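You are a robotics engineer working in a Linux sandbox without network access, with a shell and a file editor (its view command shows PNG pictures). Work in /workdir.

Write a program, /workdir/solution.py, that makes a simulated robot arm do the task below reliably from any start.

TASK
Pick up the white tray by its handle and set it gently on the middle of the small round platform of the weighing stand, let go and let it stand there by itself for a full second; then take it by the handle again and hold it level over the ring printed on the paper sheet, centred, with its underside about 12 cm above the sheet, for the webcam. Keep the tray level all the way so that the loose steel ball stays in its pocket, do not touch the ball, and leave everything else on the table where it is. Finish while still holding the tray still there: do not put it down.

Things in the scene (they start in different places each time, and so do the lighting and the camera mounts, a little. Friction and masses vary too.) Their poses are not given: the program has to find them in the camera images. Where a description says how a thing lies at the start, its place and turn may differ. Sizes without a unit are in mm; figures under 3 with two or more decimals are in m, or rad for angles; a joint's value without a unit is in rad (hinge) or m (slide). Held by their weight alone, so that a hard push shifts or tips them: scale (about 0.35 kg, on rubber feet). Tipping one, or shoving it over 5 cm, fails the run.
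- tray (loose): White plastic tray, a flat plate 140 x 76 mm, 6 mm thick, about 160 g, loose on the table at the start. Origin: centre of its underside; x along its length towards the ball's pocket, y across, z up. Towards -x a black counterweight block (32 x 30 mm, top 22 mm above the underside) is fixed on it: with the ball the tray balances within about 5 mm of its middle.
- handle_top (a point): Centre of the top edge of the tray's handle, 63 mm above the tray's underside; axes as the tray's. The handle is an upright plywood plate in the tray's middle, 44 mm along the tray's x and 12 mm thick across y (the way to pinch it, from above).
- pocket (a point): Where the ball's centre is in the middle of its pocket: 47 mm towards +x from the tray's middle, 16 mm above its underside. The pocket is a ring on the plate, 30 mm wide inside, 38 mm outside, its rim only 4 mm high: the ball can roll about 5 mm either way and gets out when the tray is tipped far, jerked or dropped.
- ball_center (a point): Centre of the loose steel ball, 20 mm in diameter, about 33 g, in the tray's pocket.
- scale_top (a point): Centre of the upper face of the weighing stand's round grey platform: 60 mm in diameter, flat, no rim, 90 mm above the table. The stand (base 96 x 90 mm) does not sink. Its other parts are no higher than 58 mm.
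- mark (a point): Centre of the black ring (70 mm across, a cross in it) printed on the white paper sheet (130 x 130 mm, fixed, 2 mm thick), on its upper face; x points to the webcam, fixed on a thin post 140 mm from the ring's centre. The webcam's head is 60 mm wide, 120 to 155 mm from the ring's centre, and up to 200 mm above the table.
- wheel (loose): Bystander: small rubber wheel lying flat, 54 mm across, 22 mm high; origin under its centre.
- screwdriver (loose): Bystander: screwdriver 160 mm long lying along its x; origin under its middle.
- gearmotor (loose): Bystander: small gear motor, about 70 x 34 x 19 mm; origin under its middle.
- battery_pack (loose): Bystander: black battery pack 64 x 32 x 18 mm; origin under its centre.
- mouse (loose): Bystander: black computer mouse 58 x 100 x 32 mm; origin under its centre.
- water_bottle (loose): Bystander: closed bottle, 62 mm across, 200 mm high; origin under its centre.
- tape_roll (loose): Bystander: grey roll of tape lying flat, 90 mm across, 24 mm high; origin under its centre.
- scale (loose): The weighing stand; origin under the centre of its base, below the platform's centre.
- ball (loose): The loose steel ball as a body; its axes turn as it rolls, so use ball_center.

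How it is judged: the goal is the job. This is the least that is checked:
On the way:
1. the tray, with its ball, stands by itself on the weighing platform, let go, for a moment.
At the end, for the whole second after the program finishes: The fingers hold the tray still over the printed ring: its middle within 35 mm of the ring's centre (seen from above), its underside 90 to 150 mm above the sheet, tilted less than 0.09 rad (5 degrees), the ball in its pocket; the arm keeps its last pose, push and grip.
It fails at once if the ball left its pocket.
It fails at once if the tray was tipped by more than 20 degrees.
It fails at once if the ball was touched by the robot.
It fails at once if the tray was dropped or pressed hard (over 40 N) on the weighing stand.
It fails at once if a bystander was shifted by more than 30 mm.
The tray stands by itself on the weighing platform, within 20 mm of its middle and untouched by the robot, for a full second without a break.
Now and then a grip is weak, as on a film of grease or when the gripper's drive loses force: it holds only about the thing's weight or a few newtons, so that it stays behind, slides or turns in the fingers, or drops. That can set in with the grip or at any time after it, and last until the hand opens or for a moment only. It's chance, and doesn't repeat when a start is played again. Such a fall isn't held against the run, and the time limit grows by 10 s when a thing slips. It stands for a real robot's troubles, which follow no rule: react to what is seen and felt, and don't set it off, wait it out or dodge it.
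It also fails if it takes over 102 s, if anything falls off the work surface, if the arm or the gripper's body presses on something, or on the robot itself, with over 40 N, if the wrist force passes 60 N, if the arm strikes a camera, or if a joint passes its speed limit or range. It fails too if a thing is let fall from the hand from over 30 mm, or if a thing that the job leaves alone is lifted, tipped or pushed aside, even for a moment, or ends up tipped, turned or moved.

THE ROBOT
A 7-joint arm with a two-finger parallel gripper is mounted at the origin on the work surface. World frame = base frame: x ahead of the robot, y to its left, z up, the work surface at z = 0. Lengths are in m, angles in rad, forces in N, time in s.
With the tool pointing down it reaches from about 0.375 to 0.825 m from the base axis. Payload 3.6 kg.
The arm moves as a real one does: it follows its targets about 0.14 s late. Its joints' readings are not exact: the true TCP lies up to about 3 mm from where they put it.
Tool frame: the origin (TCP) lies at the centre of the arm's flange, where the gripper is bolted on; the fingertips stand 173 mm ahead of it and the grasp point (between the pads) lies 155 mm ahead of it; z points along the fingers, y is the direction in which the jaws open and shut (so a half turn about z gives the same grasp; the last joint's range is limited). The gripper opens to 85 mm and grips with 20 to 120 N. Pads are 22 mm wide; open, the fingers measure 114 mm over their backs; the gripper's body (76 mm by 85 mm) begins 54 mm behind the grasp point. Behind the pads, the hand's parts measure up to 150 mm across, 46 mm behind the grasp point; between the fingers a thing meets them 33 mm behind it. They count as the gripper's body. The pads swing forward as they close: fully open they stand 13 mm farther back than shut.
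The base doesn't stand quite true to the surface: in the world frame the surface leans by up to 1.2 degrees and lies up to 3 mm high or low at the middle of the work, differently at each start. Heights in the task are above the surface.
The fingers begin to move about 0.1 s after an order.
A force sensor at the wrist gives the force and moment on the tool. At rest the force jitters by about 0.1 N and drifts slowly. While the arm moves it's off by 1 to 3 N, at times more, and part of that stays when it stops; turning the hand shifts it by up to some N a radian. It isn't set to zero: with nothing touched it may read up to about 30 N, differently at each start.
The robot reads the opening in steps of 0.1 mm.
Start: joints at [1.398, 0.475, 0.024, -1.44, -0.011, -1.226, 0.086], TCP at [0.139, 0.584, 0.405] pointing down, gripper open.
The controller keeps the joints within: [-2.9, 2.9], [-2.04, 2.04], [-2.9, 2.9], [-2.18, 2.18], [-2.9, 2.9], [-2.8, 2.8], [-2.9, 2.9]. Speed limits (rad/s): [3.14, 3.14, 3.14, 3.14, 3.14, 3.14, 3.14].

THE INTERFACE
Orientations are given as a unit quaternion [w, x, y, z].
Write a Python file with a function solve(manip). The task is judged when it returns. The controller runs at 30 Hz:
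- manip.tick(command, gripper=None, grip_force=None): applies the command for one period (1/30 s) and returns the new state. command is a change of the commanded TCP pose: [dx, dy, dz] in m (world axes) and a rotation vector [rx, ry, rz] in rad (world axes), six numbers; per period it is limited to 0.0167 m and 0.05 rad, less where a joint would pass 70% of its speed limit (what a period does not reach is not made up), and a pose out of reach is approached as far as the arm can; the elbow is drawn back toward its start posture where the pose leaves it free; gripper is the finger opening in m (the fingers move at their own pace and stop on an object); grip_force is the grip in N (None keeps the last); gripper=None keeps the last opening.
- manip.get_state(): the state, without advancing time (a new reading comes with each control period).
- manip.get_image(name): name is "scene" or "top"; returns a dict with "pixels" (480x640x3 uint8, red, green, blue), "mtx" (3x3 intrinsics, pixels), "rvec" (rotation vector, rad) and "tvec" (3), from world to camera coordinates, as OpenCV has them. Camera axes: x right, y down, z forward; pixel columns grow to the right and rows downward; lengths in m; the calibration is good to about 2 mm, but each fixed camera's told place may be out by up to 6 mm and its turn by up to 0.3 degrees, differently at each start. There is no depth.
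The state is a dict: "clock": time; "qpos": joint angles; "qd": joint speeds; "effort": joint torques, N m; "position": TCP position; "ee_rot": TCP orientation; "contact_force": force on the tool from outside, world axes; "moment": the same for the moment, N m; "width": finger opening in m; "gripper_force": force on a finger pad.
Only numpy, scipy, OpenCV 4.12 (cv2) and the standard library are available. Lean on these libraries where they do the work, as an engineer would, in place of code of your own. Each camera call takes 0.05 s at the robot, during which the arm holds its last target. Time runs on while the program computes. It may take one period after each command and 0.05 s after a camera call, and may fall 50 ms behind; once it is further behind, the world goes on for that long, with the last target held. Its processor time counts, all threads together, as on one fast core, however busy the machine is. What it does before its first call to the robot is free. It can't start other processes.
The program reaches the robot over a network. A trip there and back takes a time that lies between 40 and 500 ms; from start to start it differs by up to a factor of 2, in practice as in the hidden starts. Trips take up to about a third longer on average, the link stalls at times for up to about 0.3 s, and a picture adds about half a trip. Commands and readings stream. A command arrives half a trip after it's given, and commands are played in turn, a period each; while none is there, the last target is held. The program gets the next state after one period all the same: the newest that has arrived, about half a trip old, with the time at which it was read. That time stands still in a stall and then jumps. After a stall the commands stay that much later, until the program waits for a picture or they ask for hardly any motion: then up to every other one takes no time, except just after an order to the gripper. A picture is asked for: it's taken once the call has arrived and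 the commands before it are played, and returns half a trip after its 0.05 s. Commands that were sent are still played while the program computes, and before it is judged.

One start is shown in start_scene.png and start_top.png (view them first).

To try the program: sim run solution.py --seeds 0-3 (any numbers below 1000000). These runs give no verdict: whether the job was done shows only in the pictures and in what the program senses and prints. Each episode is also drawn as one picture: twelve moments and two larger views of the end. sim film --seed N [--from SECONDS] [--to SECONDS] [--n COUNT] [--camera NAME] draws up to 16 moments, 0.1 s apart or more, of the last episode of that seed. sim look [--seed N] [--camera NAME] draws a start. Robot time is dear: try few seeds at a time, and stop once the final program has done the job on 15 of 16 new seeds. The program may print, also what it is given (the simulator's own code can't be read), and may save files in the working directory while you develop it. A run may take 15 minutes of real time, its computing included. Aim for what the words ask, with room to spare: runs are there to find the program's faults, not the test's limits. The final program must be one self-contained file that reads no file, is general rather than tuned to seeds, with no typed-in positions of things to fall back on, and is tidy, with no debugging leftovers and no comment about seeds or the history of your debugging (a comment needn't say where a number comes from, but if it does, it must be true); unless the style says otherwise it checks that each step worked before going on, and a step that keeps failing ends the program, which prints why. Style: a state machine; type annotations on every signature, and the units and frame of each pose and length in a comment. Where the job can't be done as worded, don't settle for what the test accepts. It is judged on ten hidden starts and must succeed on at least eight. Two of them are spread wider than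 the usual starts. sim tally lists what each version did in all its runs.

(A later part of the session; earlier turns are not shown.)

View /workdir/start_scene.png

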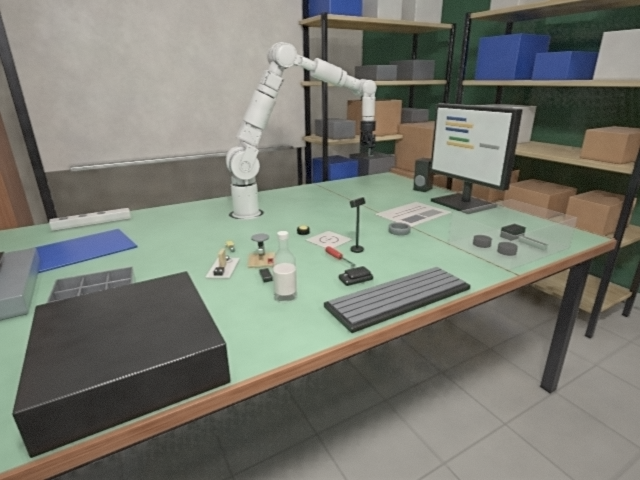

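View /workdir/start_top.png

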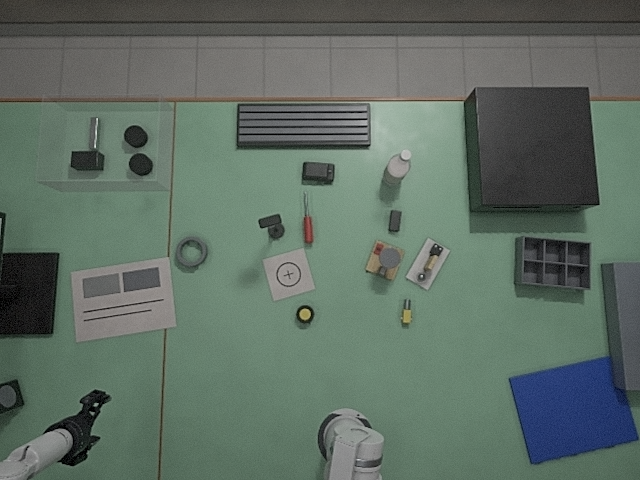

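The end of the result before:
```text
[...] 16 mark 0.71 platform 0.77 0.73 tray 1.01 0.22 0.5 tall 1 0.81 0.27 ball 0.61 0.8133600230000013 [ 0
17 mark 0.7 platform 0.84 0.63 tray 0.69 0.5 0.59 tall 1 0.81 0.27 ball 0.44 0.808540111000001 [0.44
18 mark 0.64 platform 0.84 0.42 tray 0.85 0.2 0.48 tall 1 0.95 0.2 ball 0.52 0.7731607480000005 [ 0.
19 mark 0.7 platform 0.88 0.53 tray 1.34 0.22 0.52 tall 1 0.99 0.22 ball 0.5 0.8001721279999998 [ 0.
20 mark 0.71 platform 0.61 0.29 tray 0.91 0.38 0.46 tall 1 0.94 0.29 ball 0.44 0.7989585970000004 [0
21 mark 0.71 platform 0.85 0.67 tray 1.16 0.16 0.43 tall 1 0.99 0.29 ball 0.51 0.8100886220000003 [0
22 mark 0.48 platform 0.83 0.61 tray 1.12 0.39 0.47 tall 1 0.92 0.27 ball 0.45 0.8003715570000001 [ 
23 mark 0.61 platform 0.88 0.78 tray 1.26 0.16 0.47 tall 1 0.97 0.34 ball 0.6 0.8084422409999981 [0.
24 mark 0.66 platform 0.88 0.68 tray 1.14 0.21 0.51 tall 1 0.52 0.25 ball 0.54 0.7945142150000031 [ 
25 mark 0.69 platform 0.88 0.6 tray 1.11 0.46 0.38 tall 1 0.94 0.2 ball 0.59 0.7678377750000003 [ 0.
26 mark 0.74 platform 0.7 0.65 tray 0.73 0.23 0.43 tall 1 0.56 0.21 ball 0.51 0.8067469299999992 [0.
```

```bash
cd /workdir; python3 - <<'E'
s=open('dev.py').read()
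def rep(a,b):
    global s
    assert a in s,a
    s=s.replace(a,b)
def cut(a,b,new):
    global s
    i=s.index(a);j=s.index(b,i);s=s[:i]+new+s[j:]
rep("plate[:, 0]].mean() > 0.5","plate[:, 0]].mean() > 0.65")
cut("        turn, row, column =","    def ball_in",'''        best, headings = np.max(scores, axis=0), yaws[np.argmax(scores, axis=0)]
        fits = []
        for _ in range(3):
            cell = np.unravel_index(np.argmax(best), best.shape)
            values, score = fit_model(
                self.view, lambda v: tray_model(flat_pose((v[0], v[1], z), v[2]), self.view),
                [(*self.grid[cell], headings[cell])], (0.002, 0.002, 0.03))
            fits.append((best[cell] * score, *values))
            best = best * (self.distance_to(self.grid[cell]) > 0.05)
        quality, x, y, yaw = max(fits)
        print('tray', [round(float(f[0]), 2) for f in fits])  #DBG
        if quality < 0.12:
            raise StepFailed("the tray is not to be seen lying flat")
        return flat_pose((x, y, z), yaw)

''')
rep("print('platform', round(scores.max(), 2),","print('platform', round(scores.max(), 2), round((scores*(self.distance_to(np.r_[x,y])>.05)).max(),2),")
rep("print('mark', round(score, 2))","print('mark', round((paper*line).max(),2), round((paper*line*(self.distance_to(np.r_[x,y])>.02)).max(),2), round(score, 2))")
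open('dev.py','w').write(s)
E
for s in $(seq 100 159); do sim look --seed $s --camera top >/dev/null; done; ls pics | grep -c look
cat > t8.py <<'E'
from t1 import *
import dev,sys
buf=[];dev.print=lambda *a,**k:buf.append(' '.join(map(str,a)))
rng=np.random.default_rng(1);out=[]
for i in list(range(1,9))+list(range(11,87)):
    px=cv2.imread('pics/look_%d.png'%i)[...,::-1];res=[]
    for k in range(3):
        buf.clear()
        q=px if k==0 else np.clip(255*(px/255*rng.uniform(.6,1.35)*rng.uniform(.94,1.06,3))**rng.uniform(.85,1.2)+rng.normal(0,2,px.shape),0,255)
        v=mk(d,q);f=Finder(v)
        try: m=f.mark();p=f.platform();t=f.tray();o=f.tall_things(m,t,p)
        except StepFailed as e: print(i,k,'FAIL',e,buf);continue
        r=np.r_[m.position[:2],p[:2],t.position[:2],wrap(t.yaw)*.05]
        if k==0:
            r0=r;print(i,' | '.join(buf)); 
            if i>26: out.append(np.hstack([overlay(v,tray_model(t,v),t.position,64,3),overlay(v,platform_model(p),p,32,6)]))
        elif np.abs(r-r0).max()>.0015: print('   DIFF',k,((r-r0)*1000).round(1),buf)
cv2.imwrite('o.png',np.vstack([np.hstack(out[i:i+5]) for i in range(0,len(out)-4,5)])[...,::-1])
E
OMP_NUM_THREADS=1 python3 t8.py
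```

View /workdir/o.png

```text
86
1 mark 0.41 0.07 0.71 | platform 0.88 0.14 0.59 | tray [0.41, 0.06, 0.05] | tall 1 0.95 0.22
2 mark 0.36 0.08 0.74 | platform 0.91 0.21 0.66 | tray [0.85, 0.1, 0.03] | tall 2 0.9 0.25
3 mark 0.33 0.06 0.74 | platform 0.91 0.46 0.53 | tray [0.73, 0.04, 0.03] | tall 1 0.97 0.25
4 mark 0.33 0.07 0.69 | platform 0.85 0.13 0.46 | tray [0.78, -0.0, 0.04] | tall 1 1.0 0.18
5 mark 0.28 0.08 0.65 | platform 0.85 0.15 0.52 | tray [0.26, 0.04, 0.03] | tall 1 0.97 0.24
6 mark 0.34 0.15 0.55 | platform 0.87 0.16 0.66 | tray [0.61, 0.05, -0.01] | tall 2 0.9 0.32
7 mark 0.32 0.09 0.66 | platform 0.91 0.2 0.38 | tray [0.72, 0.12, -0.03] | tall 1 0.94 0.23
8 mark 0.35 0.1 0.71 | platform 0.87 0.14 0.52 | tray [0.69, 0.03, 0.06] | tall 1 0.98 0.15
11 mark 0.28 0.09 0.67 | platform 0.81 0.12 0.52 | tray [0.59, 0.06, 0.04] | tall 1 0.97 0.19
12 mark 0.3 0.06 0.73 | platform 0.93 0.17 0.79 | tray [0.73, 0.02, 0.01] | tall 1 0.92 0.28
13 mark 0.35 0.11 0.59 | platform 0.83 0.19 0.81 | tray [0.32, 0.14, -0.12] | tall 2 0.83 0.27
14 mark 0.27 0.08 0.67 | platform 0.85 0.13 0.57 | tray [0.59, 0.04, -0.01] | tall 1 0.95 0.18
15 mark 0.29 0.09 0.53 | platform 0.84 0.1 0.65 | tray [0.44, 0.06, 0.02] | tall 1 0.52 0.29
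16 mark 0.29 0.06 0.71 | platform 0.77 0.18 0.73 | tray [0.5, 0.07, 0.04] | tall 1 0.81 0.27
17 mark 0.35 0.09 0.7 | platform 0.84 0.42 0.63 | tray [0.41, 0.23, 0.08] | tall 1 0.81 0.27
   DIFF 1 [ 0.000e+00  1.000e-01  5.000e-01 -3.000e-01  7.090e+01 -3.326e+02
  8.340e+01] ['mark 0.33 0.08 0.67', 'platform 0.42 0.26 0.58', 'tray [0.23, 0.04, 0.16]', 'tall 1 0.81 0.58']
18 mark 0.3 0.09 0.64 | platform 0.84 0.22 0.42 | tray [0.41, -0.08, -0.02] | tall 1 0.95 0.2
19 mark 0.33 0.13 0.7 | platform 0.88 0.2 0.53 | tray [0.7, -0.01, 0.04] | tall 1 0.99 0.22
20 mark 0.36 0.08 0.71 | platform 0.61 0.2 0.29 | tray [0.42, 0.01, 0.16] | tall 1 0.94 0.29
21 mark 0.36 0.06 0.71 | platform 0.85 0.15 0.67 | tray [0.5, -0.01, 0.03] | tall 1 0.99 0.29
22 mark 0.32 0.11 0.48 | platform 0.83 0.12 0.61 | tray [0.53, 0.05, 0.03] | tall 1 0.92 0.27
23 mark 0.29 0.11 0.61 | platform 0.88 0.15 0.78 | tray [0.59, 0.04, 0.05] | tall 1 0.97 0.34
24 mark 0.35 0.12 0.66 | platform 0.88 0.21 0.68 | tray [0.58, 0.08, 0.06] | tall 1 0.52 0.25
25 mark 0.37 0.12 0.69 | platform 0.88 0.13 0.6 | tray [0.43, 0.04, 0.06] | tall 1 0.94 0.2
26 mark 0.31 0.08 0.74 | platform 0.7 0.1 0.65 | tray [0.31, 0.09, 0.03] | tall 1 0.56 0.21
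27 mark 0.31 0.08 0.7 | platform 0.89 0.25 0.52 | tray [0.44, -0.01, -0.03] | tall 0 0.88 0.2
28 mark 0.32 0.05 0.61 | platform 0.9 0.13 0.79 | tray [0.58, -0.01, 0.03] | tall 1 0.93 0.29
29 mark 0.38 0.07 0.73 | platform 0.76 0.14 0.45 | tray [0.6, 0.03, 0.02] | tall 2 0.89 0.25
30 mark 0.32 0.06 0.56 | platform 0.92 0.48 0.65 | tray [0.65, 0.13, 0.04] | tall 1 0.93 0.24
31 mark 0.3 0.08 0.57 | platform 0.91 0.2 0.62 | tray [1.11, 0.07, 0.06] | tall 1 0.95 0.24
32 mark 0.36 0.13 0.63 | platform 0.85 0.11 0.72 | tray [0.74, -0.01, 0.02] | tall 1 0.89 0.32
33 mark 0.36 0.07 0.72 | platform 0.9 0.16 0.58 | tray [0.74, 0.06, 0.03] | tall 1 0.99 0.2
34 mark 0.37 0.12 0.66 | platform 0.9 0.13 0.56 | tray [0.73, -0.01, 0.02] | tall 1 1.0 0.2
35 mark 0.31 0.17 0.48 | platform 0.83 0.38 0.69 | tray [0.75, 0.03, 0.02] | tall 1 0.95 0.34
36 mark 0.32 0.09 0.66 | platform 0.9 0.19 0.67 | tray [0.77, 0.03, -0.07] | tall 1 1.0 0.26
37 mark 0.36 0.07 0.66 | platform 0.91 0.45 0.65 | tray [0.17, 0.12, 0.1] | tall 1 0.88 0.25
38 mark 0.33 0.06 0.73 | platform 0.91 0.19 0.66 | tray [0.41, 0.08, 0.04] | tall 1 0.95 0.3
39 mark 0.36 0.07 0.62 | platform 0.85 0.18 0.73 | tray [0.73, -0.02, 0.03] | tall 1 0.91 0.3
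40 mark 0.32 0.07 0.71 | platform 0.88 0.21 0.65 | tray [0.52, 0.05, 0.03] | tall 1 0.96 0.22
41 mark 0.34 0.08 0.59 | platform 0.82 0.13 0.51 | tray [0.44, 0.06, 0.03] | tall 1 0.89 0.27
42 mark 0.27 0.11 0.41 | platform 0.86 0.18 0.83 | tray [0.51, 0.04, 0.02] | tall 1 0.85 0.28
43 mark 0.23 0.05 0.53 | platform 0.83 0.28 0.49 | tray [0.41, -0.04, -0.01] | tall 1 0.96 0.26
Traceback (most recent call last):
  File "/workdir/t8.py", line 11, in <module>
    try: m=f.mark();p=f.platform();t=f.tray();o=f.tall_things(m,t,p)
                                                ~~~~~~~~~~~~~^^^^^^^
  File "/workdir/dev.py", line 491, in tall_things
    webcams = [side[:2] for side in sides if post[self.distance_to(side) < 0.008].max() > 0.7]
                                             ~~~~~~~~~~~~~~~~~~~~~~~~~~~~~~~~~~~~~~~~^^
ValueError: zero-size array to reduction operation maximum which has no identity
```

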